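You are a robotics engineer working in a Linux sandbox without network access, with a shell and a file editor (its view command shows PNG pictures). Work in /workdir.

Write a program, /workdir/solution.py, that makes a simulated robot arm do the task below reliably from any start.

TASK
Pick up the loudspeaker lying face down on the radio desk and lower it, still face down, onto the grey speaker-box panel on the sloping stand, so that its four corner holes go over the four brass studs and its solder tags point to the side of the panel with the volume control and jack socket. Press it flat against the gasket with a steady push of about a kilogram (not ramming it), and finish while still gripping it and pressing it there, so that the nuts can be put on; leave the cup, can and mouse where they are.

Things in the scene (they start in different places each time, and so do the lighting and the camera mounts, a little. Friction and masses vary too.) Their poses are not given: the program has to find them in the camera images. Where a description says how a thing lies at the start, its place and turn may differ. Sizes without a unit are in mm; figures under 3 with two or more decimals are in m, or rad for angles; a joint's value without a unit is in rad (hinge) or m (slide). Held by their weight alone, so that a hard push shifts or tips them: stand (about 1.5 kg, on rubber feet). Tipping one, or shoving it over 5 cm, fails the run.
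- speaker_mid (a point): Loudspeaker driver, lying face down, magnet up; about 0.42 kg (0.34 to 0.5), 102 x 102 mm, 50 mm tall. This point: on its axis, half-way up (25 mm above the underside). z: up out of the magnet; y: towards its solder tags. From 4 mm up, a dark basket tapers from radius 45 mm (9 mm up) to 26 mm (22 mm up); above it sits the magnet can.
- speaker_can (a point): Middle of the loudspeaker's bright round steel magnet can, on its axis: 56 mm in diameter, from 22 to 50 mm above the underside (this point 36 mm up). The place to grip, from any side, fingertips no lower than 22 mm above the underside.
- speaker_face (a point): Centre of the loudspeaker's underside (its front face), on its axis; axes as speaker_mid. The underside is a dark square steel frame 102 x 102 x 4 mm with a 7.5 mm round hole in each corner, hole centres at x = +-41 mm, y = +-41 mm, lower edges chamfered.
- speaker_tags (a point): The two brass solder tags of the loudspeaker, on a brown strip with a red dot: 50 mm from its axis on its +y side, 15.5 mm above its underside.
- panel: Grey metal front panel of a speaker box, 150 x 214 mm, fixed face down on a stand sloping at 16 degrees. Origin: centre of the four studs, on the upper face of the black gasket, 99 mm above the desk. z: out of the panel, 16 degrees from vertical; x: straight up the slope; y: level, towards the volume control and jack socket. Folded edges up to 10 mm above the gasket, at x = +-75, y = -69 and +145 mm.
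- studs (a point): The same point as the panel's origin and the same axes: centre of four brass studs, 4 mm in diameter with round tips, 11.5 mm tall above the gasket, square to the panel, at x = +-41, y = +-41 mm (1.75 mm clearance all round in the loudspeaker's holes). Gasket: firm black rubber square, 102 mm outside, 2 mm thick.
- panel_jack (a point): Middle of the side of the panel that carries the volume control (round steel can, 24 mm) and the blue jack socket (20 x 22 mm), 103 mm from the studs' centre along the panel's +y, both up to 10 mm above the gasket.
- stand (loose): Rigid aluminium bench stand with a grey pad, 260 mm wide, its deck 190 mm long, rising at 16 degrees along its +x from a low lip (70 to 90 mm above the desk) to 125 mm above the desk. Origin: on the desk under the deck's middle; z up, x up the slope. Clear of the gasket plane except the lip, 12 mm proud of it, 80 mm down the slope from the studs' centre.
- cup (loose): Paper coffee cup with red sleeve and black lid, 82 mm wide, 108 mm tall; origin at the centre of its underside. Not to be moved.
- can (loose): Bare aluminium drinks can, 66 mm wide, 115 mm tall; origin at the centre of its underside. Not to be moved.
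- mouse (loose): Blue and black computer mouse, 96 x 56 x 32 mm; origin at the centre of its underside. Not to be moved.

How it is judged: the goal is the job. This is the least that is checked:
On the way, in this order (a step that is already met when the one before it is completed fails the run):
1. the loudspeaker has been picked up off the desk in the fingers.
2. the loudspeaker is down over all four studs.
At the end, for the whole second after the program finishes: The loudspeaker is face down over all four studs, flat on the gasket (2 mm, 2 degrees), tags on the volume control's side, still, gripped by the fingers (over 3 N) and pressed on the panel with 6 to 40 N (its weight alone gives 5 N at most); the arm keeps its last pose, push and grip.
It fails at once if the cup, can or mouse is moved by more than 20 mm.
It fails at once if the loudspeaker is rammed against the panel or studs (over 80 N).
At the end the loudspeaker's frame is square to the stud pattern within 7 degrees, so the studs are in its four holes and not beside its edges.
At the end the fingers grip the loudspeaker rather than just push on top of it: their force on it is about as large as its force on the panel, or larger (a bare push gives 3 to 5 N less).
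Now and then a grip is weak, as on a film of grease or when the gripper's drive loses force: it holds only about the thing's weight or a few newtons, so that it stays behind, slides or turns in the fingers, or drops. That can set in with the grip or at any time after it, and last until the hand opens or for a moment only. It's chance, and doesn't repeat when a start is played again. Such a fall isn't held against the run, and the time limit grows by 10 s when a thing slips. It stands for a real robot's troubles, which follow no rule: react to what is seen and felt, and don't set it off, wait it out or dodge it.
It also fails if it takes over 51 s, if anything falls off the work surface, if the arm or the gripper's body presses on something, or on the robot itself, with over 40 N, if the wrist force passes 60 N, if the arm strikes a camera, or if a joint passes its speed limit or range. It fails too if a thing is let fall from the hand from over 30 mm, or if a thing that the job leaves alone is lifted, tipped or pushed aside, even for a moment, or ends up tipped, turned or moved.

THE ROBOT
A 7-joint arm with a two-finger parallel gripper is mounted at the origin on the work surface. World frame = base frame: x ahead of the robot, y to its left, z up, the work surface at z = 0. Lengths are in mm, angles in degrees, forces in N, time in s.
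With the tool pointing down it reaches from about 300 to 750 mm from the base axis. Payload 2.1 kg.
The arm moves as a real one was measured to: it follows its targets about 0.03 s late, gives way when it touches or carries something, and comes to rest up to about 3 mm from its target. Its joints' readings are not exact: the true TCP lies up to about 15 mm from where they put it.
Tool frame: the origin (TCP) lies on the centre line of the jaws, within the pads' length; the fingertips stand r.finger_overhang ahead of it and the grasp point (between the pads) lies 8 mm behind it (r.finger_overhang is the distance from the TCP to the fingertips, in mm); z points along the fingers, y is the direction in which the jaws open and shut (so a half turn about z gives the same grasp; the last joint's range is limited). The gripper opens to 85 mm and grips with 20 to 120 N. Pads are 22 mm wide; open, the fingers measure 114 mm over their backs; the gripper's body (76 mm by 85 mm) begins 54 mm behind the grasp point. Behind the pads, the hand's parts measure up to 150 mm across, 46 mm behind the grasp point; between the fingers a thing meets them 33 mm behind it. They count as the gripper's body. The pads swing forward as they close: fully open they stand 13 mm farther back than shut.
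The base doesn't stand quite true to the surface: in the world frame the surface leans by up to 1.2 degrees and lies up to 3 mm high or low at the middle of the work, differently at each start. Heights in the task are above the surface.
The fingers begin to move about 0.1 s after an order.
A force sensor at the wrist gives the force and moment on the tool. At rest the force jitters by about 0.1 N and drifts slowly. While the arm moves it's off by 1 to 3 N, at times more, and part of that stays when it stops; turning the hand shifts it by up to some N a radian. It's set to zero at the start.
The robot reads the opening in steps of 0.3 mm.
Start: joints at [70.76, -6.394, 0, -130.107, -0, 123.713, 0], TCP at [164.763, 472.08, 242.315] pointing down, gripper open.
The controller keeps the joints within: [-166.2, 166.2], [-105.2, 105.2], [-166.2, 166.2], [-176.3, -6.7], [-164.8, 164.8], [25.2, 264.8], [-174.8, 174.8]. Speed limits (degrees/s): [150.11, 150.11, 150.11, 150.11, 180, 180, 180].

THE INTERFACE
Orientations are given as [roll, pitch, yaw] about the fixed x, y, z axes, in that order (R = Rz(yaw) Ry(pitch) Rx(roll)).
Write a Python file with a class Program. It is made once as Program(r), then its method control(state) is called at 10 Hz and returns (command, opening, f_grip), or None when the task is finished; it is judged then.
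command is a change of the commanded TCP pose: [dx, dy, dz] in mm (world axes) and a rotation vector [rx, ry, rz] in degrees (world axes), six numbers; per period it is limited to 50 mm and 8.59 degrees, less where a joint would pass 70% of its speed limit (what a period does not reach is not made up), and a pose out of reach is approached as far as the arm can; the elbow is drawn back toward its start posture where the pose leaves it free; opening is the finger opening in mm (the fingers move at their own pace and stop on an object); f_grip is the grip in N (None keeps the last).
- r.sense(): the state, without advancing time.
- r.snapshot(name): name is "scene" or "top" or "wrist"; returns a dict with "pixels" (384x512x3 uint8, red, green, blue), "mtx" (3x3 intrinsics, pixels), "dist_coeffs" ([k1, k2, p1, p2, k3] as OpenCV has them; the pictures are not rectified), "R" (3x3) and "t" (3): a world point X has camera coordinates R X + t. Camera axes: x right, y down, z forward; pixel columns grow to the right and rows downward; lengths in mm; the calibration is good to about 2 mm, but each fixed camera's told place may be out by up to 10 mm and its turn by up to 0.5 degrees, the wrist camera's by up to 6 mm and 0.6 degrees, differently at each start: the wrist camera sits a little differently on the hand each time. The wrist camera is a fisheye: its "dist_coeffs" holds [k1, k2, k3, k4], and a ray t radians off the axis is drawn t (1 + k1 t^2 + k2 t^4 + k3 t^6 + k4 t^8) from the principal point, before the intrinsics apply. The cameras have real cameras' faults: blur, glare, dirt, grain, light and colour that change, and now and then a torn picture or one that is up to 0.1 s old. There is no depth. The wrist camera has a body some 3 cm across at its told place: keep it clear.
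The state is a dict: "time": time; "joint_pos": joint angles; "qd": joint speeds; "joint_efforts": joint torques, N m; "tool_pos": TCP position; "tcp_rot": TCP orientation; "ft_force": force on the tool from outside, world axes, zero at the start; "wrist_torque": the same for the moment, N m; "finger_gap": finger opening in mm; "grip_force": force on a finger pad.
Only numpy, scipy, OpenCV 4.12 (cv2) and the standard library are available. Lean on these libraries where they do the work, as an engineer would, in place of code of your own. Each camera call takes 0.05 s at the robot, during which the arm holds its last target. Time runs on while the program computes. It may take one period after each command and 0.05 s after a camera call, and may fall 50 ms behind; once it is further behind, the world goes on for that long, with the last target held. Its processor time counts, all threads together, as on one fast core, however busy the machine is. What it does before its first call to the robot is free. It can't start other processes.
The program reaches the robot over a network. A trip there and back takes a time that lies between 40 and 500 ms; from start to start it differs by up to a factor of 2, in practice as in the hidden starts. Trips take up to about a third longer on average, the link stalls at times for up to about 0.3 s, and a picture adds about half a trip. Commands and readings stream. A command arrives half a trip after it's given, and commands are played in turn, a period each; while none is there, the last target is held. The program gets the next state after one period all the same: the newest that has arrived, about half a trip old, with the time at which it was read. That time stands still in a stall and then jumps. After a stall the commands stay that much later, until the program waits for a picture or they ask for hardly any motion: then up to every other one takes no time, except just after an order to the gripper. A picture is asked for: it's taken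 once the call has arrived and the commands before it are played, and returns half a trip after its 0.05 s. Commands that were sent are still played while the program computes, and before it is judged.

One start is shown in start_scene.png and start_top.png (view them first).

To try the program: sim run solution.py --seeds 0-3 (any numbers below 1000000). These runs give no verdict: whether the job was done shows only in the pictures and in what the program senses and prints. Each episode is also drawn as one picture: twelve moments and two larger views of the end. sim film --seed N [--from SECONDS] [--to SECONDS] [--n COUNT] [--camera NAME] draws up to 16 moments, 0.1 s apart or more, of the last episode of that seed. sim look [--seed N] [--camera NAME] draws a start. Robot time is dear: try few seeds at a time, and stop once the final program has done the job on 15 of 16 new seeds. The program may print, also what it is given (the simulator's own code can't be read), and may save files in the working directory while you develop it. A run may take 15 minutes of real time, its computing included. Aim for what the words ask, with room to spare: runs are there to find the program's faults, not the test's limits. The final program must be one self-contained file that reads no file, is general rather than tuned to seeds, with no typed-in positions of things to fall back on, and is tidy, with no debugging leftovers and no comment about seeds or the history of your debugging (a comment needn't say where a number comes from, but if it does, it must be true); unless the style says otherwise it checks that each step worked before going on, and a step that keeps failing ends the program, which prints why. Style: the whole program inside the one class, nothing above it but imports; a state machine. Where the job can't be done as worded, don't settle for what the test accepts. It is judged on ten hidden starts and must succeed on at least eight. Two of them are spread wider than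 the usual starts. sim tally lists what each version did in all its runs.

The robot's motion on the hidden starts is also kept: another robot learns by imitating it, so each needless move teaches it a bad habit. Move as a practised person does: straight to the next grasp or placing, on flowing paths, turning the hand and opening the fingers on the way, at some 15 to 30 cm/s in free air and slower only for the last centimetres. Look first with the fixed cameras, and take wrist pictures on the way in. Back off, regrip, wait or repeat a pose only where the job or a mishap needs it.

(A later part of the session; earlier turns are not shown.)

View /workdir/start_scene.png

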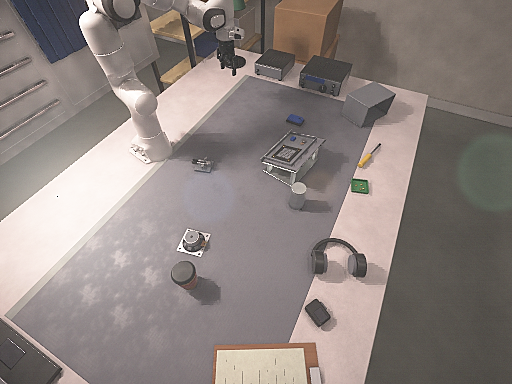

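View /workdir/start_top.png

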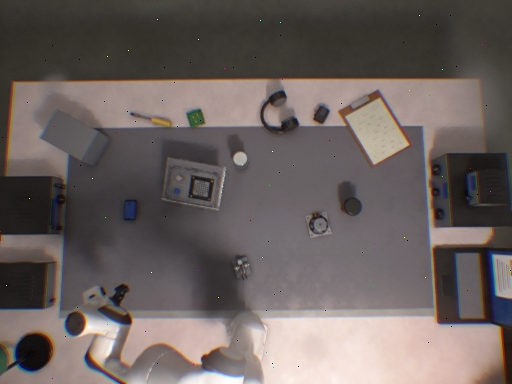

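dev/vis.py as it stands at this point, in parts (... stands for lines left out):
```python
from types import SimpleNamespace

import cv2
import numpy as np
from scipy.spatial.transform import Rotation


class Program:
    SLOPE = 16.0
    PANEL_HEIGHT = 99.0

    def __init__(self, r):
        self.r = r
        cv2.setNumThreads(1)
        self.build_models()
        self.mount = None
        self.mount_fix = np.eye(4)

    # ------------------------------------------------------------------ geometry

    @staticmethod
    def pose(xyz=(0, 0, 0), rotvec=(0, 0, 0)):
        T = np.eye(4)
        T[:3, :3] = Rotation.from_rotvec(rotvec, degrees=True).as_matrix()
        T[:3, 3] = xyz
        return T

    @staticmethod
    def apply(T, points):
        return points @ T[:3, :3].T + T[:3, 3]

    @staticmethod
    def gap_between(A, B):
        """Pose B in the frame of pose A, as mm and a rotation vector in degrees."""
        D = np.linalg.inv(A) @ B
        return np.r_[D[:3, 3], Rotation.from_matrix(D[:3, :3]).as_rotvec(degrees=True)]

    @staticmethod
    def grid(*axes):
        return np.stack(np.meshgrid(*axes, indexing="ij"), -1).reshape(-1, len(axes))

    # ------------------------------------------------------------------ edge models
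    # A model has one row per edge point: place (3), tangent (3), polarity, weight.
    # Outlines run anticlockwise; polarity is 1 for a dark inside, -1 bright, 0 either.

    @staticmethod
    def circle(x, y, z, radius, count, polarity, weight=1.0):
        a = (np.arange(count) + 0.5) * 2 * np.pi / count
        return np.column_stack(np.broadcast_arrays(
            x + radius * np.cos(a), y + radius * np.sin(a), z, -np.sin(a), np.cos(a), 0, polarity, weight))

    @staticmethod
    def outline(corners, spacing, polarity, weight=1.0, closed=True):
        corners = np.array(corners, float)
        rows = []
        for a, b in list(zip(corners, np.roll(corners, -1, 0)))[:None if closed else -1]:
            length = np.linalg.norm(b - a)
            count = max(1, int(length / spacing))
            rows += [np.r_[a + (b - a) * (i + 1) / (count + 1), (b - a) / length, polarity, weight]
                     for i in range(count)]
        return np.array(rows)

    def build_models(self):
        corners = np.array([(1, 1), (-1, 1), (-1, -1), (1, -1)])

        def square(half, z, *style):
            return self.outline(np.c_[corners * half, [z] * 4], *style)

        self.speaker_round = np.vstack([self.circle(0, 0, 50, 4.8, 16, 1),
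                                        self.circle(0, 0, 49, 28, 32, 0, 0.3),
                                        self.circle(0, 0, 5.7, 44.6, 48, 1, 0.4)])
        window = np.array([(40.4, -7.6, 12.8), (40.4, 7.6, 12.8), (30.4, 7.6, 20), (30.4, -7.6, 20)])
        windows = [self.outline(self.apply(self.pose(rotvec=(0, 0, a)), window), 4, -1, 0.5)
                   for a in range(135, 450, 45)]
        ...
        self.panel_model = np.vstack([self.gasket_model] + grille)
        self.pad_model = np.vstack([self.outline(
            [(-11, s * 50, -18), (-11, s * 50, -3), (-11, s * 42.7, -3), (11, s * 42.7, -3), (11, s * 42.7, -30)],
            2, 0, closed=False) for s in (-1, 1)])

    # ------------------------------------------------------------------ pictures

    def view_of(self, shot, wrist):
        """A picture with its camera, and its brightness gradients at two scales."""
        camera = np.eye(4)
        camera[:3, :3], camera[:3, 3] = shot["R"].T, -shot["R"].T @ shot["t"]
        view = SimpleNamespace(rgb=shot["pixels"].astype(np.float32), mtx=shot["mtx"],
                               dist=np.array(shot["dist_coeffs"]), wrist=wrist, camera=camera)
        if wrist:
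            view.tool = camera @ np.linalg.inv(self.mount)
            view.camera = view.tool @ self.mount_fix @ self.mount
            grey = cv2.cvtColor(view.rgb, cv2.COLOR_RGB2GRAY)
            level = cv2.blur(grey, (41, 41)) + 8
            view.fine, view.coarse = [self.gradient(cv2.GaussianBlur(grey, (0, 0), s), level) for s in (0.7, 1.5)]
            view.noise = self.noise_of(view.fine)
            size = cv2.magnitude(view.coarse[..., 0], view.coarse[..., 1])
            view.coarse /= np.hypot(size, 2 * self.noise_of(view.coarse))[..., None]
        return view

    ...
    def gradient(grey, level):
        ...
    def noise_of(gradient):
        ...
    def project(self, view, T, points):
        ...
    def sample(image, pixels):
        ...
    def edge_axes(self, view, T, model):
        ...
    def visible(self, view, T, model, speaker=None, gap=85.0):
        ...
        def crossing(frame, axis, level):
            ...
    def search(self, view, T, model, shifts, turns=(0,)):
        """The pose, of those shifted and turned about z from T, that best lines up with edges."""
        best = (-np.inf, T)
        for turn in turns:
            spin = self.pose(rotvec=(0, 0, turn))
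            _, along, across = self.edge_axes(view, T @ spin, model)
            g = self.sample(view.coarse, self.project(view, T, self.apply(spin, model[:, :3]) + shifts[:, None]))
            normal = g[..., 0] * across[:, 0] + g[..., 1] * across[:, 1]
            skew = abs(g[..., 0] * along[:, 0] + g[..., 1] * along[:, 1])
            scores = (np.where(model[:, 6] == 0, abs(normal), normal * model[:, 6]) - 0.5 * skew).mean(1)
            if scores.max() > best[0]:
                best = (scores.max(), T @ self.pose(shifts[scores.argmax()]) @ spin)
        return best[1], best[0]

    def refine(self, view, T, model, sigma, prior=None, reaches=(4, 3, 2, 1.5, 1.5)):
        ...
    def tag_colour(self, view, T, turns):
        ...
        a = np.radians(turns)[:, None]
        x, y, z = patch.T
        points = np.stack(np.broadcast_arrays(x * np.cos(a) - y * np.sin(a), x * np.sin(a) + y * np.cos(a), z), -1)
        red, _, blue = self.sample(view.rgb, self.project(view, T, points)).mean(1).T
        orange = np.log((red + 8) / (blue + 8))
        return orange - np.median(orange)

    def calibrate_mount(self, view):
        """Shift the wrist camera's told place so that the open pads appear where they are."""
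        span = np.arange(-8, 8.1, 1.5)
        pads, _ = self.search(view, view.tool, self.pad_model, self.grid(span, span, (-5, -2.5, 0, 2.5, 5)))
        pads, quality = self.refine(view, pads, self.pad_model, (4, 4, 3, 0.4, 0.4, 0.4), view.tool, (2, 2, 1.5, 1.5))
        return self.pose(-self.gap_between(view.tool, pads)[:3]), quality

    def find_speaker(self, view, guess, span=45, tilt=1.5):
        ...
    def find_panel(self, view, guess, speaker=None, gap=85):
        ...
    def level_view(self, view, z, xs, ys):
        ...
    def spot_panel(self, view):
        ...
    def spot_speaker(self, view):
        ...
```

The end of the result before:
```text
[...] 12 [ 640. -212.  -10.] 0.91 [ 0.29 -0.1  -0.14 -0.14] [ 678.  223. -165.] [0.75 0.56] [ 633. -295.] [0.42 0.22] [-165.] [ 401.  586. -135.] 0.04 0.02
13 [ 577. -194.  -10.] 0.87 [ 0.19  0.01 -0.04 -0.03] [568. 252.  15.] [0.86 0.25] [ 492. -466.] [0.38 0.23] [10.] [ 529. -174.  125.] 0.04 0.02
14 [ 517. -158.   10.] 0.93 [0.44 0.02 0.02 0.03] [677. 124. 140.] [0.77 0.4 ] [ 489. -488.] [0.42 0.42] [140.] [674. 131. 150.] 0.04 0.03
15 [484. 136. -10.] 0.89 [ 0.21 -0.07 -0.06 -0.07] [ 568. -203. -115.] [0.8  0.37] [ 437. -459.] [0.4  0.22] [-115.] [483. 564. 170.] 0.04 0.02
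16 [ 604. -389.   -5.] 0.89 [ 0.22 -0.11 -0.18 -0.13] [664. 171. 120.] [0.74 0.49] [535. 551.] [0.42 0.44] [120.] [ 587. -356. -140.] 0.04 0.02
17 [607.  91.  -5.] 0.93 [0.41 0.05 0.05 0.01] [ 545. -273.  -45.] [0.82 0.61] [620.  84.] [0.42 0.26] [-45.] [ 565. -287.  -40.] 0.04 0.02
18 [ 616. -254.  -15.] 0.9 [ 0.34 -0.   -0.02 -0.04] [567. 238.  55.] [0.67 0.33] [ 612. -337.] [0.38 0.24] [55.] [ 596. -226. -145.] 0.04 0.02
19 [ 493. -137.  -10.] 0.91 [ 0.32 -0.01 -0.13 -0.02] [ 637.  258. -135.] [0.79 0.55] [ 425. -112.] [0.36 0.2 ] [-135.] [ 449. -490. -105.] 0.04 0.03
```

```bash
cd /workdir; cat > dev/mk.py <<'E'
v=open('dev/vis.py').read()
a=v.index("    # ------------------------------------------------------------------ geometry")
b=v.index("    def calibrate_mount")
head='''from types import SimpleNamespace

import cv2
import numpy as np
from scipy.spatial.transform import Rotation


class Program:
    """Picks up the loudspeaker, lowers it over the panel's studs and holds it pressed there.

    A state machine: survey -> approach -> grasp -> carry -> insert -> press, with the states
    let_go, set_down and back_off for mishaps. Each state is a generator that yields one command
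    per period and returns the next state. Poses are 4x4 matrices, in mm; angles are in degrees.
    """

    SLOPE = 16.0
    PANEL_HEIGHT = 99.0
    STUD_HEIGHT = 11.5
    GRIP_HEIGHT = 33.0       # TCP above the speaker's underside
    LOOK_HEIGHT = 135.0      # TCP above the speaker's underside for the picture before grasping
    CLEAR_HEIGHT = 175.0     # above everything on the desk
    VIEW_BACK = 65.0         # the held speaker stops this far beside the studs, so that the camera sees them,
    VIEW_UP = 50.0           # and this far above the gasket
    OPEN = 85.0
    GRIP_FORCE = 80.0
    PUSH = 11.0
    SPEED = 280.0            # mm/s
    TURN_SPEED = 75.0        # degrees/s
    WRIST_RANGE = 155.0
    PERIOD = 0.1
    TRIES = 4

    def __init__(self, r):
        self.r = r
        cv2.setNumThreads(1)
        self.build_models()
        self.mount = None            # wrist camera in the tool frame, as told
        self.mount_fix = np.eye(4)
        self.speaker = self.panel = None
        self.held = None             # speaker in the tool frame
        self.panel_seen = False      # whether the wrist camera has measured the panel
        self.opening = self.OPEN
        self.visits = {}
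        self.machine = self.run()

    def control(self, state):
        self.state = state
        command = next(self.machine, None)
        return None if command is None else (command, self.opening, self.GRIP_FORCE)

    def run(self):
        self.aim = self.coordinates(self.tool(), self.bearing(self.tool()) - self.state["joint_pos"][6])
        state = self.survey
        while state is not None:
            self.visits[state] = self.visits.get(state, 0) + 1
            if self.visits[state] > self.TRIES:
                self.stop(f"the step '{state.__name__}' keeps failing")
                return
            state = yield from state()

    @staticmethod
    def stop(reason):
        print("Stopped:", reason)

    def note(self, text):
        print(f"{self.state['time']:.1f} s: {text}")

'''
open('solution.py','w').write(head+open('dev/states.py').read()+'\n'+v[a:b]+open('dev/find.py').read())
E
cat > dev/find.py <<'E'
    # ------------------------------------------------------------------ finding things

    def level_view(self, view, z):
        """Log brightness of the level plane at height z, with the x of its columns and the y of its rows."""
        xs, ys = np.arange(220, 880, 3.0), np.arange(-650, 650, 3.0)
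        pixels = self.project(view, np.eye(4), np.dstack(np.broadcast_arrays(xs[None], ys[:, None], z)))
        return np.log(self.sample(cv2.cvtColor(view.rgb, cv2.COLOR_RGB2GRAY), pixels) + 10), xs, ys

    def spot_panel(self, view):
        """Rough pose of the panel from above: the black gasket, with the blue socket to one side."""
        plan, xs, ys = self.level_view(view, self.PANEL_HEIGHT)
        u, v = np.meshgrid(*[np.arange(-21, 22) * 3.0] * 2)
        found = []
        for yaw in range(-45, 45, 5):
            c, s = np.cos(np.radians(yaw)), np.sin(np.radians(yaw))
            extent = 1.02 * np.maximum(abs(u * c + v * s), abs(v * c - u * s))
            ring = cv2.GaussianBlur(np.float32((extent > 51) | (extent < 33)), (0, 0), 1)
            _, score, _, (i, j) = cv2.minMaxLoc(cv2.matchTemplate(plan, ring, cv2.TM_CCOEFF_NORMED))
            found.append((score, xs[i + 21], ys[j + 21], yaw))
        score, x, y, yaw = max(found)
        poses = [self.pose((x, y, self.PANEL_HEIGHT), (0, 0, yaw + turn)) @ self.pose(rotvec=(0, -self.SLOPE, 0))
                 for turn in (0, 90, 180, 270)]
        socket = self.grid(np.arange(-33, -12, 4), np.arange(95, 112, 4), (10,))[None]
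        colours = np.array([self.sample(view.rgb, self.project(view, T, socket)).mean((0, 1)) + 8 for T in poses])
        return poses[np.argmax(colours[:, 2] / colours[:, 0])] if score > 0.6 else None

    def spot_speaker(self, view):
        """Rough pose of the speaker from above: a bright disc in a dark ring, with orange tags."""
        plan, xs, ys = self.level_view(view, 32)
        radius = np.hypot(*np.meshgrid(*[np.arange(-19, 20) * 3.0] * 2))
        target = cv2.GaussianBlur(np.float32(np.select([radius < 28, radius < 43], [0.3, -1])), (0, 0), 1)
        match = cv2.matchTemplate(plan, target, cv2.TM_CCOEFF_NORMED)
        rings = [(0, 50, -0.5), (11, 50, 0.3), (17, 50, 0.3), (23, 50, 0.3),
                 (36, 15, -0.8), (41, 11, -1), (50, 4, 0), (56, 0, 0)]     # radius, height, shade
        points = np.vstack([self.circle(0, 0, z, r, 24, shade) for r, z, shade in rings])
        shade = points[:, 6] - points[:, 6].mean()
        shifts = self.grid(np.arange(-8, 9, 2), np.arange(-8, 9, 2), (0,))
        turns = np.arange(0, 360, 5)
        best = (0.56, None)
        for _ in range(10):
            i, j = cv2.minMaxLoc(match)[3]
            cv2.circle(match, (i, j), 10, -1, -1)
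            T = self.pose((xs[i + 19], ys[j + 19], 0))
            seen = np.log(self.sample(view.rgb, self.project(view, T, points[:, :3] + shifts[:, None])).mean(2) + 10)
            seen -= seen.mean(1, keepdims=True)
            likeness = seen @ shade / (np.linalg.norm(seen, axis=1) * np.linalg.norm(shade) + 1e-6)
            T = T @ self.pose(shifts[likeness.argmax()])
            orange = self.tag_colour(view, T, turns)
            score = likeness.max() + min(orange.max() / 4, 0.05)
            if score > best[0]:
                best = (score, T @ self.pose(rotvec=(0, 0, turns[orange.argmax()])))
        return best[1]

    def calibrate_mount(self, view):
        """Shifts the wrist camera's told place so that the open pads appear where they are."""
        span = np.arange(-7.5, 8, 1.5)
        pads = self.search(view, view.tool, self.pad_model, self.grid(span, span, (-5, -2.5, 0, 2.5, 5)))
        pads, quality = self.refine(view, pads, self.pad_model, (4, 4, 3, 0.4, 0.4, 0.4), view.tool, (2, 2, 1.5, 1.5))
        if quality > 0.35:
            self.mount_fix = self.pose(-self.gap_between(view.tool, pads)[:3])

    def find_speaker(self, view, guess, span=45, tilt=1.5):
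        """Pose of the loose speaker near a guess, and the quality of the fit."""
        steps = np.arange(-span, span + 1, 2.5)
        T = self.search(view, guess, self.visible(view, guess, self.speaker_round, guess)[::2],
                        self.grid(steps, steps, (-12, 0, 12)))
        T, _ = self.refine(view, T, self.visible(view, T, self.speaker_round, T),
                           (9, 9, 9, tilt / 5, tilt / 5, 0.01), reaches=(4, 3, 2))
        T = self.search(view, T, self.speaker_square, self.grid((-1.5, 0, 1.5), (-1.5, 0, 1.5), (-4, 0, 4)),
                        range(-45, 45, 3))
        orange = self.tag_colour(view, T, (0, 90, 180, 270))
        if orange.max() > 0.1:
            T = T @ self.pose(rotvec=(0, 0, 90 * orange.argmax()))
        return self.refine(view, T, self.visible(view, T, self.speaker_model, T), (9, 9, 9, tilt, tilt, 5))

    def find_held(self, view):
        """Pose of the speaker in the tool frame, and the quality of the fit."""
        T = view.tool @ self.held
        model = self.visible(view, T, self.speaker_model, T, 56)
        steps = np.arange(-6, 7, 2)
        T = self.search(view, T, model, self.grid(steps, steps, np.arange(-18, 5, 3)))
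        T, quality = self.refine(view, T, self.visible(view, T, self.speaker_model, T, 56), (9, 9, 9, 4, 4, 4))
        return np.linalg.inv(view.tool) @ T, quality

    def find_panel(self, view, speaker):
        """Pose of the panel, seen past the speaker, and the quality of the fit."""
        def part(T, model):
            return self.visible(view, T, model, speaker, 56)

        steps = np.arange(-30, 31, 2.5)
        T = self.search(view, self.panel, part(self.panel, self.gasket_model)[::2],
                        self.grid(steps, steps, (-14, -7, 0, 7, 14)), (-4, 0, 4))
        T, _ = self.refine(view, T, part(T, self.gasket_model), (9, 9, 9, 0.7, 0.7, 5), reaches=(4, 3, 2))
        return self.refine(view, T, part(T, self.panel_model), (9, 9, 9, 1.5, 1.5, 5), reaches=(2, 1.5, 1.5, 1.5))
E
sed -i 's/return best\[1\], best\[0\]/return best[1]/' dev/vis.py
cat > dev/states.py <<'E'
    # ------------------------------------------------------------------ states

    def survey(self):
        """Finds the speaker and the panel with the top camera."""
        if self.mount is None:
            shot = self.r.snapshot("wrist")
            self.mount = np.linalg.inv(self.tool()) @ self.camera_of(shot)
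            self.calibrate_mount(self.view_of(shot, True))
        self.speaker = None
        for _ in range(4):
            view = self.view_of(self.r.snapshot("top"), False)
            if self.panel is None:
                self.panel = self.spot_panel(view)
            if self.speaker is None:
                self.speaker = self.spot_speaker(view)
            if self.speaker is not None and self.panel is not None:
                return self.approach
            yield from self.wait(1)
        return self.stop("no face-down speaker in view" if self.speaker is None else "no panel in view")

    def approach(self):
        """Flies to above the speaker and measures it with the wrist camera."""
        self.choose_grip()
        look = self.coordinates(self.speaker @ self.grip(self.LOOK_HEIGHT), self.pick_yaw)
        over = look.copy()
        over[2] = max(over[2], self.CLEAR_HEIGHT)
        yield from self.move([over, look])
        for _ in range(3):
            yield from self.wait(1)
            speaker, quality = self.find_speaker(self.look(), self.speaker)
            if quality > 0.55:
                if not self.panel_seen:      # the top camera is off by much the same at the panel
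                    self.panel[:3, 3] += speaker[:3, 3] - self.speaker[:3, 3]
                self.speaker = speaker
                return self.grasp
        return self.stop("lost")

    def grasp(self):
        """Goes down around the magnet can and closes the fingers."""
        self.choose_grip()
        above, at = [self.coordinates(self.speaker @ self.grip(self.GRIP_HEIGHT + up), self.pick_yaw) for up in (50, 0)]
        yield from self.move([above, at], 200)
        self.opening = 0.0
        yield from self.wait(3)
        for _ in range(15):
            gap = self.state["finger_gap"]
            yield from self.wait(1)
            if abs(self.state["finger_gap"] - gap) < 0.7 and gap < 70:
                break
        self.held = np.linalg.inv(self.tool()) @ self.speaker
        self.held[1, 3] = 0
        if not self.holding():
            return self.stop("no grip")
        return self.carry

    def carry(self):
        """Lifts the speaker to beside and above the studs, and measures both in one picture."""
        clear = self.aim.copy()
        clear[2] = self.CLEAR_HEIGHT + self.GRIP_HEIGHT
        stop = self.coordinates(self.view_pose(self.quarter), self.aim[3] + self.carry_turn)
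        clear[3] += np.clip(self.carry_turn, -30, 30)
        over = stop.copy()
        over[2] = max(over[2], clear[2])
        if not (yield from self.move([clear, over, stop], guard=self.holding)):
            return self.stop("dropped")
        yield from self.wait(1)
        view = self.look()
        held, q1 = self.find_held(view)
        panel, q2 = self.find_panel(view, view.tool @ held)
        print("held", self.gap_between(self.held, held), q1, "panel", self.gap_between(self.panel, panel), q2)
        if min(q1, q2) < 0.5:
            return self.stop("unseen")
        self.held, self.panel = held, panel
        return self.insert

    def insert(self):
        tare = self.state["ft_force"].copy()
        sag = self.coordinates(self.tool(), self.aim[3]) - self.aim
        way = [self.coordinates(self.panel @ self.pose((0, 0, up)) @ np.linalg.inv(self.held), self.aim[3]) - sag for up in (36, 19)]
        yield from self.move(way, 150)
        yield from self.wait(1)
        self.look()
        for i in range(45):
            off = self.gap_between(self.panel, self.tool() @ self.held)
            force = (self.state["ft_force"] - tare) @ self.panel[:3, :3]
            print("%.1f" % self.state["time"], off, self.gap_between(self.panel, self.tool_pose(self.aim) @ self.held), force, self.state["wrist_torque"] @ self.panel[:3, :3], self.state["grip_force"], self.state["finger_gap"])
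            step = -0.25 * off * (off[2] > 11.5)
            step[2] = np.clip((force[2] - self.PUSH) * 0.1, -1.5, 1)
            yield self.nudge(step)
        self.look()

    # ------------------------------------------------------------------ planning and motion

    def tool(self):
        T = self.pose(self.state["tool_pos"])
        T[:3, :3] = Rotation.from_euler("xyz", self.state["tcp_rot"], degrees=True).as_matrix()
        return T

    def holding(self):
        return 48 < self.state["finger_gap"] < 64

    def look(self):
        return self.view_of(self.r.snapshot("wrist"), True)

    @staticmethod
    def bearing(T):
        return np.degrees(np.arctan2(T[1, 3], T[0, 3]))

    def tool_pose(self, coordinates):
        """The pose for (x, y, z, yaw, lean about x, lean about y) of a hand that points down."""
        x, y, z, yaw, lean_x, lean_y = coordinates
        return self.pose((x, y, z), (lean_x, lean_y, 0)) @ self.pose(rotvec=(0, 0, yaw)) @ self.pose(rotvec=(180, 0, 0))

    def coordinates(self, T, near_yaw):
        """The inverse of tool_pose, with the yaw within half a turn of near_yaw."""
        axis = np.cross((0, 0, -1), T[:3, 2])
        lean = axis * np.degrees(np.arccos(np.clip(-T[2, 2], -1, 1))) / (np.linalg.norm(axis) + 1e-12)
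        upright = self.pose(rotvec=-lean) @ T
        yaw = np.degrees(np.arctan2(upright[1, 0], upright[0, 0]))
        return np.r_[T[:3, 3], near_yaw + (yaw - near_yaw + 180) % 360 - 180, lean[:2]]

    def grip(self, height, quarter=None):
        """The tool in the speaker's frame, on its axis and square to its edges."""
        return self.tool_pose((0, 0, height, 90 * (self.quarter if quarter is None else quarter), 0, 0))

    def view_pose(self, quarter):
        return self.panel @ self.grip(self.GRIP_HEIGHT + self.VIEW_UP, quarter) @ self.pose((self.VIEW_BACK, 0, 0))

    def duration(self, a, b, speed):
        return max(np.linalg.norm((b - a)[:3]) / speed, np.linalg.norm((b - a)[3:]) / self.TURN_SPEED)

    def choose_grip(self):
        """Picks the quickest side to grip from that keeps the last joint in range at both ends."""
        options = []
        for quarter in range(4):
            at_speaker, at_panel = self.speaker @ self.grip(self.GRIP_HEIGHT, quarter), self.view_pose(quarter)
            pick, place = [self.coordinates(T, self.bearing(T)) for T in (at_speaker, at_panel)]
            wrist = max(abs(pick[3] - self.bearing(at_speaker)), abs(place[3] - self.bearing(at_panel)))
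            turning = abs(pick[3] - self.aim[3]) + abs(place[3] - pick[3])
            cost = (self.duration(self.aim, pick, self.SPEED) + self.duration(pick, place, self.SPEED)
                    + turning / 300 + max(0, wrist - self.WRIST_RANGE))
            options.append((cost, quarter, pick[3], place[3] - pick[3]))
        _, self.quarter, self.pick_yaw, self.carry_turn = min(options)

    def command(self, aim):
        before, after = self.tool_pose(self.aim), self.tool_pose(aim)
        self.aim = aim
        turn = Rotation.from_matrix(after[:3, :3] @ before[:3, :3].T).as_rotvec(degrees=True)
        return np.r_[after[:3, 3] - before[:3, 3], turn]

    def nudge(self, step):
        """The command that shifts and turns the held speaker by a step in its own frame."""
        target = self.tool_pose(self.aim) @ self.held @ self.pose(step[:3], step[3:]) @ np.linalg.inv(self.held)
        return self.command(self.coordinates(target, self.aim[3]))

    def wait(self, periods):
        for _ in range(periods):
            yield np.zeros(6)

    def move(self, waypoints, speed=SPEED, guard=None):
        """Follows the waypoints, with corners and ends smoothed. Brakes and returns False if the guard fails."""
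        points = np.array([self.aim, *waypoints])
        times = np.cumsum([0] + [self.duration(a, b, speed) + 1e-6 for a, b in zip(points, points[1:])])
        ticks = np.linspace(0, times[-1], int(np.ceil(times[-1] / self.PERIOD)) + 1)
        ramp = np.array([1, 2, 2, 2, 2, 2, 1]) / 12     # about as long as one swing of the arm, so none is set off
        steps = np.column_stack([np.convolve(np.diff(np.interp(ticks, times, column)), ramp) for column in points.T])
        for step in steps:
            if guard is not None and not guard():
                for share in (0.7, 0.4, 0.15):
                    yield self.command(self.aim + share * step)
                return False
            yield self.command(self.aim + step)
        return True
E
python3 - <<'E'
s=open('/workdir/dev/vis.py').read()
s=s.replace('''    def view_of(self, shot, wrist):''','''    @staticmethod
    def camera_of(shot):
        camera = np.eye(4)
        camera[:3, :3], camera[:3, 3] = shot["R"].T, -shot["R"].T @ shot["t"]
        return camera

    def view_of(self, shot, wrist):''').replace('''scales."""
        camera = np.eye(4)
        camera[:3, :3], camera[:3, 3] = shot["R"].T, -shot["R"].T @ shot["t"]
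''','''scales."""
        camera = self.camera_of(shot)
''')
open('/workdir/dev/vis.py','w').write(s)
E
python3 dev/mk.py
cat > dev/tail.py <<'E'

import pickle
np.set_printoptions(precision=2,suppress=True,linewidth=220)
Base=Program
class Program(Base):
    def __init__(s,r):
        s.LOG=[];s.PICS=[]
        class W:
            def snapshot(_,n):
                c=r.snapshot(n)
                s.PICS.append((n,c,r.sense(),{k:(v.copy() if hasattr(v,'copy') else v) for k,v in s.__dict__.items() if k in('mount','mount_fix','speaker','panel','held','aim')}));return c
            def sense(_): return r.sense()
        Base.__init__(s,W())
    def dump(s):
        top=[p for p in s.PICS if p[0]=='top'][0][1]
        n='/workdir/data/r_%d.pkl'%int(abs(top['t'][0]*1000));pickle.dump((s.LOG,s.PICS,s.panel,s.held),open(n,'wb'));return n
    def control(s,st):
        try: c=Base.control(s,st)
        except Exception:
            print('FILE',s.dump());raise
        s.LOG.append((st,s.aim.copy(),s.opening,getattr(s.machine.gi_yieldfrom,'__name__','')))
        if c is None: print('FILE',s.dump())
        elif len(s.LOG)%100==0: s.dump()
        return c
E
cat > dev/go.sh <<'E'
cd /workdir; cat solution.py dev/tail.py > dev/run.py
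sim run dev/run.py --seeds $1 | tee dev/last.txt
awk '/^seed [0-9]+:/{s=$2} /FILE/{print s,$2}' dev/last.txt | tr -d : | while read s f; do mv $f data/run$s.pkl; done
E
bash dev/go.sh 0-1
```

```text
seed 0: ran (15.78 s)
  peaks (forces smoothed over 0.04 s; joint_speed as a share of its limit): {'wrist_N': 9.8, 'joint_speed': 0.29}
  printed:
    held [-0.28  0.21 -0.31 -0.12 -0.25  0.01] 0.7844727694090383 panel [-6.11 -0.5   3.65  0.79 -1.78  1.53] 1.0
    9.7 [-0.45 -1.97 19.97 -0.05 -0.04 -0.02] [ 2.59 -1.08 21.77  0.09 -0.38 -0.03] [ 0.52 -0.34 -0.36] [ 0.01  0.65 -0.05] 85.82413673400879 54.04
    9.9 [ 0.14 -1.71 19.84 -0.   -0.09 -0.02] [ 2.71 -0.58 20.63  0.1  -0.36 -0.03] [ 0.72 -0.22  0.28] [ 0.02  0.63 -0.04] 85.82345008850098 54.04
    10.0 [-0.11 -1.67 19.43 -0.03 -0.07 -0.01] [ 2.68 -0.15 19.56  0.1  -0.34 -0.02] [ 0.11 -0.23  0.07] [ 0.    0.64 -0.05] 85.82265615463257 54.04
    10.1 [-0.21 -1.42 18.07 -0.05 -0.02 -0.01] [ 2.72  0.27 18.47  0.11 -0.33 -0.02] [ 0.53  0.2  -0.03] [ 0.01  0.64 -0.04] 85.82274198532104 54.04
    10.2 [-0.1  -0.76 16.54 -0.02 -0.   -0.01] [ 2.78  0.62 17.37  0.12 -0.32 -0.02] [ 0.29 -0.21 -0.08] [-0.    0.63 -0.05] 85.82316756248474 54.04
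    10.3 [ 0.   -0.42 15.6  -0.01  0.   -0.  ] [ 2.81  0.81 16.26  0.13 -0.32 -0.02] [ 0.62 -0.22  0.12] [ 0.02  0.63 -0.04] 85.82234859466553 54.04
    10.4 [ 0.05 -0.29 14.68 -0.01 -0.   -0.  ] [ 2.81  0.92 15.17  0.13 -0.32 -0.02] [ 0.59 -0.11  0.13] [ 0.    0.63 -0.05] 85.82247376441956 54.04
    10.5 [ 0.02 -0.24 13.59 -0.01 -0.   -0.  ] [ 2.81  1.   14.08  0.13 -0.32 -0.02] [ 0.32 -0.2   0.1 ] [-0.    0.64 -0.04] 85.8221447467804 54.04
    10.6 [-0.   -0.16 12.33 -0.01  0.   -0.  ] [ 2.81  1.06 12.99  0.14 -0.32 -0.01] [ 0.74 -0.4   0.07] [ 0.02  0.63 -0.05] 85.82299590110779 54.04
    10.7 [ 0.02 -0.09 11.34 -0.    0.   -0.  ] [ 2.82  1.1  11.9   0.14 -0.32 -0.01] [ 0.59 -0.28  0.26] [ 0.01  0.63 -0.04] 85.82255959510803 54.04
    10.8 [ 0.02 -0.02 10.29  0.   -0.   -0.  ] [ 2.82  1.11 10.83  0.14 -0.32 -0.01] [ 0.43 -0.39  0.22] [ 0.02  0.64 -0.03] 85.82283139228821 54.04
    10.9 [ 0.01 -0.01  9.23 -0.    0.   -0.  ] [ 2.83  1.11  9.75  0.14 -0.32 -0.01] [ 0.31 -0.17 -0.09] [ 0.04  0.66 -0.04] 85.82290649414062 54.04
    11.0 [ 0.    0.03  8.15  0.   -0.    0.  ] [ 2.83  1.11  8.64  0.14 -0.32 -0.01] [ 0.45 -0.17 -0.01] [ 0.03  0.65 -0.03] 85.82518100738525 54.04
    11.1 [-0.    0.06  7.06  0.01 -0.    0.  ] [ 2.84  1.11  7.54  0.14 -0.32 -0.01] [ 0.16 -0.31 -0.  ] [ 0.03  0.66 -0.04] 85.82459092140198 54.04
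    11.2 [-0.01  0.09  5.87  0.01  0.    0.  ] [ 2.85  1.12  6.44  0.14 -0.32 -0.01] [ 0.08  0.03 -0.02] [ 0.04  0.66 -0.03] 85.82343578338623 54.04
    11.3 [-0.01  0.11  4.87  0.01  0.    0.  ] [ 2.85  1.12  5.34  0.14 -0.32 -0.01] [-0.1  -0.28 -0.01] [ 0.05  0.68 -0.04] 85.82395076751709 54.04
    11.4 [-0.01  0.14  3.78  0.01  0.    0.  ] [ 2.86  1.12  4.24  0.14 -0.32 -0.01] [ 0.23 -0.19 -0.28] [ 0.06  0.68 -0.03] 85.8239221572876 54.04
    11.5 [-0.01  0.17  2.69  0.01  0.    0.  ] [ 2.86  1.13  3.11  0.14 -0.32 -0.01] [ 0.15  0.05 -0.01] [ 0.08  0.68 -0.04] 85.82434415817261 54.04
    11.6 [ 0.1   0.2   1.66  0.02 -0.01 -0.  ] [ 2.87  1.13  2.01  0.14 -0.32 -0.01] [ 0.36 -0.74  2.28] [-0.08  0.73 -0.  ] 85.9756350517273 54.04
    11.7 [ 0.29  0.19  1.43  0.03 -0.04  0.02] [ 2.88  1.13  1.14  0.14 -0.32 -0.01] [-0.1  -0.72  3.29] [-0.03  0.97  0.01] 86.15035057067871 54.04
    11.8 [ 0.39  0.18  1.24  0.02 -0.06  0.02] [ 2.88  1.13  0.37  0.14 -0.32 -0.01] [-0.08 -1.12  4.8 ] [-0.09  1.04  0.01] 86.34705305099487 54.04
    11.9 [ 0.54  0.18  1.01  0.03 -0.08  0.03] [ 2.88  1.13 -0.25  0.14 -0.32 -0.01] [-0.08 -1.51  6.52] [-0.14  1.19  0.04] 86.53460383415222 54.04
    12.0 [ 0.59  0.17  0.9   0.03 -0.1   0.03] [ 2.89  1.13 -0.7   0.14 -0.32 -0.01] [-0.16 -1.74  7.22] [-0.18  1.24  0.05] 86.63290500640869 54.04
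    12.1 [ 0.67  0.16  0.8   0.03 -0.11  0.04] [ 2.89  1.14 -1.08  0.14 -0.32 -0.01] [-0.23 -2.01  8.34] [-0.22  1.32  0.07] 86.75299286842346 54.04
    12.2 [ 0.71  0.16  0.73  0.03 -0.12  0.04] [ 2.89  1.14 -1.35  0.14 -0.32 -0.01] [-0.55 -2.1   9.09] [-0.24  1.39  0.08] 86.83427810668945 54.04
    12.3 [ 0.73  0.15  0.69  0.03 -0.13  0.04] [ 2.89  1.14 -1.54  0.14 -0.32 -0.01] [-0.69 -2.21  9.7 ] [-0.26  1.44  0.07] 86.90022110939026 54.04
    12.4 [ 0.75  0.15  0.66  0.03 -0.13  0.03] [ 2.89  1.14 -1.67  0.14 -0.32 -0.01] [-0.79 -2.31 10.03] [-0.28  1.47  0.07] 86.94786071777344 54.04
    12.5 [ 0.75  0.15  0.65  0.03 -0.13  0.03] [ 2.89  1.14 -1.77  0.14 -0.32 -0.01] [-0.83 -2.46 10.38] [-0.3   1.49  0.07] 86.978280544281 54.04
    12.6 [ 0.76  0.15  0.64  0.03 -0.13  0.03] [ 2.89  1.14 -1.83  0.14 -0.32 -0.01] [-0.84 -2.52 10.62] [-0.3   1.51  0.06] 87.00246691703796 54.04
    12.7 [ 0.76  0.15  0.64  0.03 -0.14  0.03] [ 2.89  1.14 -1.86  0.14 -0.32 -0.01] [-0.98 -2.53 10.78] [-0.3   1.53  0.06] 87.02027678489685 54.04
    12.8 [ 0.77  0.15  0.64  0.03 -0.14  0.03] [ 2.89  1.14 -1.89  0.14 -0.32 -0.01] [-0.88 -2.51 10.83] [-0.31  1.54  0.06] 87.02925324440002 54.04
    12.9 [ 0.77  0.15  0.63  0.03 -0.14  0.04] [ 2.89  1.14 -1.9   0.14 -0.32 -0.01] [-0.94 -2.56 10.9 ] [-0.31  1.55  0.07] 87.03622698783875 54.04
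    13.0 [ 0.77  0.15  0.63  0.03 -0.14  0.04] [ 2.89  1.14 -1.91  0.14 -0.32 -0.01] [-0.93 -2.59 11.01] [-0.3   1.57  0.06] 87.04109787940979 54.04
    13.1 [ 0.77  0.16  0.63  0.03 -0.14  0.04] [ 2.89  1.14 -1.91  0.14 -0.32 -0.01] [-0.93 -2.62 11.02] [-0.3   1.57  0.05] 87.04476356506348 54.04
    13.2 [ 0.77  0.16  0.63  0.02 -0.14  0.04] [ 2.89  1.14 -1.91  0.14 -0.32 -0.01] [-1.   -2.7  11.02] [-0.31  1.57  0.05] 87.0454216003418 54.04
    13.3 [ 0.77  0.16  0.63  0.02 -0.15  0.04] [ 2.89  1.14 -1.91  0.14 -0.32 -0.01] [-1.05 -2.7  10.94] [-0.3   1.58  0.06] 87.0465087890625 54.04
    13.4 [ 0.77  0.16  0.63  0.02 -0.15  0.04] [ 2.89  1.14 -1.92  0.14 -0.32 -0.01] [-1.05 -2.63 11.04] [-0.3   1.59  0.06] 87.04952001571655 54.04
    13.5 [ 0.78  0.16  0.64  0.02 -0.15  0.04] [ 2.89  1.14 -1.91  0.14 -0.32 -0.01] [-1.08 -2.6  11.01] [-0.31  1.6   0.06] 87.05214500427246 54.04
    13.6 [ 0.78  0.16  0.64  0.02 -0.15  0.04] [ 2.89  1.14 -1.91  0.14 -0.32 -0.01] [-1.09 -2.62 11.1 ] [-0.3   1.6   0.05] 87.05033898353577 54.04
    13.7 [ 0.78  0.16  0.64  0.02 -0.15  0.04] [ 2.89  1.14 -1.9   0.14 -0.32 -0.01] [-1.21 -2.73 11.1 ] [-0.3   1.61  0.05] 87.05119013786316 54.04
    13.8 [ 0.78  0.17  0.64  0.02 -0.15  0.04] [ 2.89  1.14 -1.89  0.14 -0.32 -0.01] [-1.1  -2.62 11.09] [-0.3   1.6   0.06] 87.05155491828918 54.04
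    13.9 [ 0.78  0.17  0.64  0.02 -0.15  0.04] [ 2.89  1.14 -1.88  0.14 -0.32 -0.01] [-1.05 -2.66 11.12] [-0.3   1.61  0.05] 87.0522129535675 54.04
    14.0 [ 0.78  0.17  0.64  0.02 -0.16  0.04] [ 2.89  1.14 -1.87  0.14 -0.32 -0.01] [-1.14 -2.61 11.06] [-0.29  1.61  0.04] 87.05458045005798 54.04
    14.1 [ 0.78  0.17  0.64  0.01 -0.16  0.04] [ 2.89  1.14 -1.86  0.14 -0.32 -0.01] [-1.2  -2.61 11.07] [-0.29  1.62  0.06] 87.05389380455017 54.04
    14.2 [ 0.78  0.17  0.64  0.01 -0.16  0.04] [ 2.89  1.14 -1.86  0.14 -0.32 -0.01] [-1.2  -2.55 11.1 ] [-0.29  1.62  0.05] 87.05508470535278 54.04
    FILE /workdir/data/r_52490.pkl
seed 1: ran (15.61 s, 0.05 s of it while the program computed)
  peaks (forces smoothed over 0.04 s; joint_speed as a share of its limit): {'wrist_N': 10.12, 'joint_speed': 0.57}
  printed:
    held [-0.05 -0.68  0.09  0.9  -0.17 -0.  ] 0.8296703296703297 panel [-2.09 -3.73  2.42  0.84 -0.36  3.52] 1.0
    9.4 [-0.26  0.88 18.69  0.   -0.01  0.03] [ 2.1  -0.07 20.73  0.01 -0.32  0.1 ] [0.08 0.44 0.  ] [-0.03  0.69  0.01] 86.05526447296143 53.76
    9.7 [ 0.43  0.57 18.72 -0.01 -0.11  0.02] [ 2.17 -0.29 19.63  0.01 -0.32  0.09] [0.35 0.29 0.64] [-0.03  0.7   0.01] 86.05322241783142 53.76
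    9.8 [ 0.48  0.86 18.53  0.02 -0.11  0.03] [ 2.07 -0.43 18.6   0.01 -0.29  0.08] [0.23 0.28 1.07] [-0.02  0.67  0.  ] 86.05230689048767 53.76
    9.9 [ 0.09  1.18 17.44  0.09 -0.06  0.01] [ 1.95 -0.65 17.6   0.   -0.26  0.08] [0.1  0.44 0.48] [-0.01  0.7   0.01] 86.04991793632507 53.76
    10.0 [-0.12  0.87 16.03  0.09 -0.06 -0.03] [ 1.93 -0.94 16.55 -0.02 -0.25  0.07] [-0.09  0.29  0.18] [-0.04  0.69  0.01] 86.04991793632507 53.76
    10.1 [ 0.02  0.6  14.97  0.1  -0.08 -0.05] [ 1.97 -1.16 15.47 -0.05 -0.23  0.08] [0.48 0.24 0.43] [-0.04  0.69  0.01] 86.04967474937439 53.76
    10.2 [ 0.22  0.51 14.08  0.1  -0.09 -0.03] [ 1.97 -1.31 14.41 -0.07 -0.21  0.09] [0.71 0.45 0.69] [-0.02  0.68  0.  ] 86.0495138168335 53.76
    10.3 [ 0.2   0.38 13.02  0.09 -0.08  0.02] [ 1.92 -1.44 13.38 -0.1  -0.19  0.1 ] [0.55 0.12 0.43] [-0.02  0.69  0.01] 86.04948878288269 53.76
    10.4 [ 0.1   0.2  11.93  0.07 -0.06  0.07] [ 1.87 -1.53 12.32 -0.12 -0.17  0.09] [0.4  0.3  0.55] [-0.03  0.68  0.01] 86.04969620704651 53.76
    10.5 [ 0.03  0.08 11.03  0.06 -0.05  0.09] [ 1.85 -1.59 11.28 -0.13 -0.15  0.08] [0.67 0.35 0.71] [-0.03  0.68 -0.  ] 86.04921698570251 53.76
    10.6 [ 0.01  0.    9.82  0.04 -0.03  0.08] [ 1.85 -1.59 10.25 -0.13 -0.15  0.08] [0.63 0.37 0.32] [-0.03  0.69  0.01] 86.04839444160461 53.76
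    10.7 [ 0.04  0.04  8.81  0.03 -0.03  0.08] [ 1.86 -1.59  9.18 -0.13 -0.15  0.08] [0.32 0.33 0.59] [-0.02  0.68  0.01] 86.04966759681702 53.76
    10.8 [ 0.04  0.05  7.86  0.03 -0.03  0.08] [ 1.86 -1.59  8.14 -0.13 -0.15  0.08] [0.43 0.4  0.68] [-0.03  0.68 -0.  ] 86.04914546012878 53.76
    10.9 [ 0.01  0.    6.7   0.03 -0.03  0.07] [ 1.86 -1.6   7.11 -0.13 -0.15  0.08] [0.6  0.37 0.64] [-0.03  0.68  0.01] 86.04997158050537 53.76
    11.0 [ 0.02 -0.01  5.66  0.03 -0.03  0.08] [ 1.86 -1.6   6.07 -0.13 -0.15  0.08] [0.38 0.18 0.51] [-0.03  0.69  0.01] 86.05037569999695 53.76
    11.1 [ 0.03  0.01  4.73  0.03 -0.03  0.08] [ 1.87 -1.6   5.02 -0.13 -0.15  0.08] [0.26 0.33 0.54] [-0.02  0.68  0.01] 86.04957103729248 53.76
    11.2 [ 0.03  0.01  3.71  0.03 -0.03  0.08] [ 1.87 -1.6   3.98 -0.13 -0.15  0.08] [0.36 0.39 0.7 ] [-0.03  0.69  0.01] 86.04837656021118 53.76
    11.3 [ 0.02 -0.    2.65  0.03 -0.02  0.08] [ 1.87 -1.61  2.95 -0.13 -0.15  0.08] [0.26 0.11 0.5 ] [-0.02  0.69  0.01] 86.04955315589905 53.76
    11.4 [ 0.03 -0.01  1.52  0.03 -0.02  0.08] [ 1.88 -1.61  1.9  -0.13 -0.15  0.08] [0.46 0.2  0.41] [-0.03  0.68  0.01] 86.0496175289154 53.76
    11.5 [ 0.03 -0.01  0.66  0.03 -0.02  0.08] [ 1.88 -1.61  0.84 -0.13 -0.15  0.08] [0.39 0.15 0.58] [-0.03  0.68  0.  ] 86.0489559173584 53.76
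    11.6 [ 0.09  0.    0.18  0.02 -0.02  0.05] [ 1.88 -1.61 -0.2  -0.13 -0.15  0.08] [-0.24  1.06  3.26] [ 0.16  1.01 -0.04] 86.52966499328613 53.76
    11.7 [ 0.06  0.04  0.11  0.03 -0.01  0.06] [ 1.88 -1.62 -0.98 -0.13 -0.15  0.08] [-0.36  1.04  5.11] [ 0.17  1.14 -0.04] 86.51110053062439 53.76
    11.8 [ 0.06  0.05  0.06  0.04 -0.    0.06] [ 1.89 -1.62 -1.57 -0.13 -0.15  0.08] [-0.61  1.33  6.71] [ 0.23  1.3  -0.04] 86.74240708351135 53.76
    11.9 [0.05 0.05 0.01 0.04 0.   0.06] [ 1.89 -1.62 -1.99 -0.13 -0.15  0.08] [-0.78  1.59  7.96] [ 0.28  1.42 -0.05] 86.87463641166687 53.76
    12.0 [ 0.05  0.05 -0.02  0.04  0.01  0.06] [ 1.89 -1.62 -2.3  -0.13 -0.15  0.08] [-0.77  1.49  8.83] [ 0.31  1.5  -0.06] 86.96274518966675 53.76
    12.1 [ 0.05  0.05 -0.05  0.04  0.01  0.06] [ 1.89 -1.62 -2.52 -0.13 -0.15  0.08] [-0.95  1.73  9.39] [ 0.34  1.56 -0.05] 87.03522562980652 53.76
    12.2 [ 0.05  0.06 -0.06  0.05  0.02  0.06] [ 1.89 -1.62 -2.68 -0.13 -0.15  0.08] [-1.    1.84  9.8 ] [ 0.36  1.59 -0.05] 87.08129167556763 53.76
    12.3 [ 0.05  0.06 -0.08  0.05  0.02  0.06] [ 1.89 -1.62 -2.8  -0.13 -0.15  0.08] [-1.02  1.93 10.28] [ 0.36  1.62 -0.06] 87.1157956123352 53.76
    12.4 [ 0.05  0.06 -0.09  0.05  0.02  0.06] [ 1.89 -1.62 -2.87 -0.13 -0.15  0.08] [-1.08  1.79 10.5 ] [ 0.38  1.64 -0.06] 87.1396279335022 53.76
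    12.5 [ 0.04  0.06 -0.1   0.05  0.03  0.06] [ 1.89 -1.62 -2.92 -0.13 -0.15  0.08] [-1.05  1.92 10.58] [ 0.38  1.65 -0.05] 87.15370059013367 53.76
    12.6 [ 0.04  0.06 -0.1   0.05  0.03  0.06] [ 1.89 -1.62 -2.96 -0.13 -0.15  0.08] [-1.08  1.86 10.84] [ 0.39  1.66 -0.05] 87.16135025024414 53.76
    12.7 [ 0.04  0.06 -0.11  0.06  0.03  0.06] [ 1.89 -1.62 -2.98 -0.13 -0.15  0.08] [-1.05  1.92 10.89] [ 0.37  1.66 -0.06] 87.16874599456787 53.76
    12.8 [ 0.04  0.06 -0.11  0.06  0.04  0.06] [ 1.89 -1.62 -2.99 -0.13 -0.15  0.08] [-1.07  1.97 10.89] [ 0.39  1.66 -0.06] 87.16891765594482 53.76
    12.9 [ 0.04  0.06 -0.11  0.06  0.04  0.06] [ 1.89 -1.62 -3.   -0.13 -0.15  0.08] [-1.05  1.86 10.78] [ 0.38  1.65 -0.06] 87.168527841568 53.76
    13.0 [ 0.03  0.06 -0.11  0.06  0.04  0.06] [ 1.89 -1.62 -3.02 -0.13 -0.15  0.08] [-0.99  1.9  10.86] [ 0.38  1.66 -0.05] 87.16890335083008 53.76
    13.1 [ 0.03  0.06 -0.12  0.06  0.04  0.06] [ 1.89 -1.62 -3.03 -0.13 -0.15  0.08] [-0.99  1.91 10.78] [ 0.38  1.65 -0.05] 87.17140316963196 53.76
    13.2 [ 0.03  0.06 -0.12  0.06  0.04  0.06] [ 1.89 -1.62 -3.06 -0.13 -0.15  0.08] [-1.09  1.8  10.96] [ 0.36  1.66 -0.06] 87.17387080192566 53.76
    13.3 [ 0.03  0.06 -0.12  0.07  0.05  0.06] [ 1.89 -1.62 -3.06 -0.13 -0.15  0.08] [-1.05  1.93 11.  ] [ 0.36  1.64 -0.05] 87.17673540115356 53.76
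    13.4 [ 0.03  0.06 -0.13  0.07  0.05  0.06] [ 1.89 -1.62 -3.06 -0.13 -0.15  0.08] [-1.04  1.9  10.91] [ 0.37  1.66 -0.06] 87.17554450035095 53.76
    13.5 [ 0.03  0.06 -0.13  0.07  0.05  0.06] [ 1.89 -1.62 -3.07 -0.13 -0.15  0.08] [-1.07  1.88 10.97] [ 0.37  1.65 -0.06] 87.1761703491211 53.76
    13.6 [ 0.03  0.06 -0.13  0.07  0.05  0.06] [ 1.89 -1.62 -3.07 -0.13 -0.15  0.08] [-1.01  1.9  10.96] [ 0.38  1.66 -0.06] 87.17843055725098 53.76
    13.7 [ 0.03  0.06 -0.13  0.07  0.05  0.06] [ 1.89 -1.62 -3.08 -0.13 -0.15  0.08] [-1.1   1.89 10.91] [ 0.38  1.66 -0.06] 87.18016147613525 53.76
    13.8 [ 0.03  0.06 -0.13  0.07  0.05  0.06] [ 1.89 -1.62 -3.08 -0.13 -0.15  0.08] [-1.02  1.96 10.86] [ 0.37  1.66 -0.06] 87.17957854270935 53.76
    13.9 [ 0.03  0.06 -0.13  0.07  0.05  0.06] [ 1.89 -1.62 -3.1  -0.13 -0.15  0.08] [-1.06  1.91 10.86] [ 0.36  1.66 -0.06] 87.18408823013306 53.76
    14.0 [ 0.03  0.06 -0.13  0.07  0.05  0.06] [ 1.89 -1.62 -3.11 -0.13 -0.15  0.08] [-1.    1.89 10.93] [ 0.37  1.67 -0.06] 87.1866238117218 53.76
    FILE /workdir/data/r_24202.pkl
seed 0 drawn, picture: /workdir/pics/film_26_0.png
seed 1 drawn, picture: /workdir/pics/film_26_1.png
2 run
```

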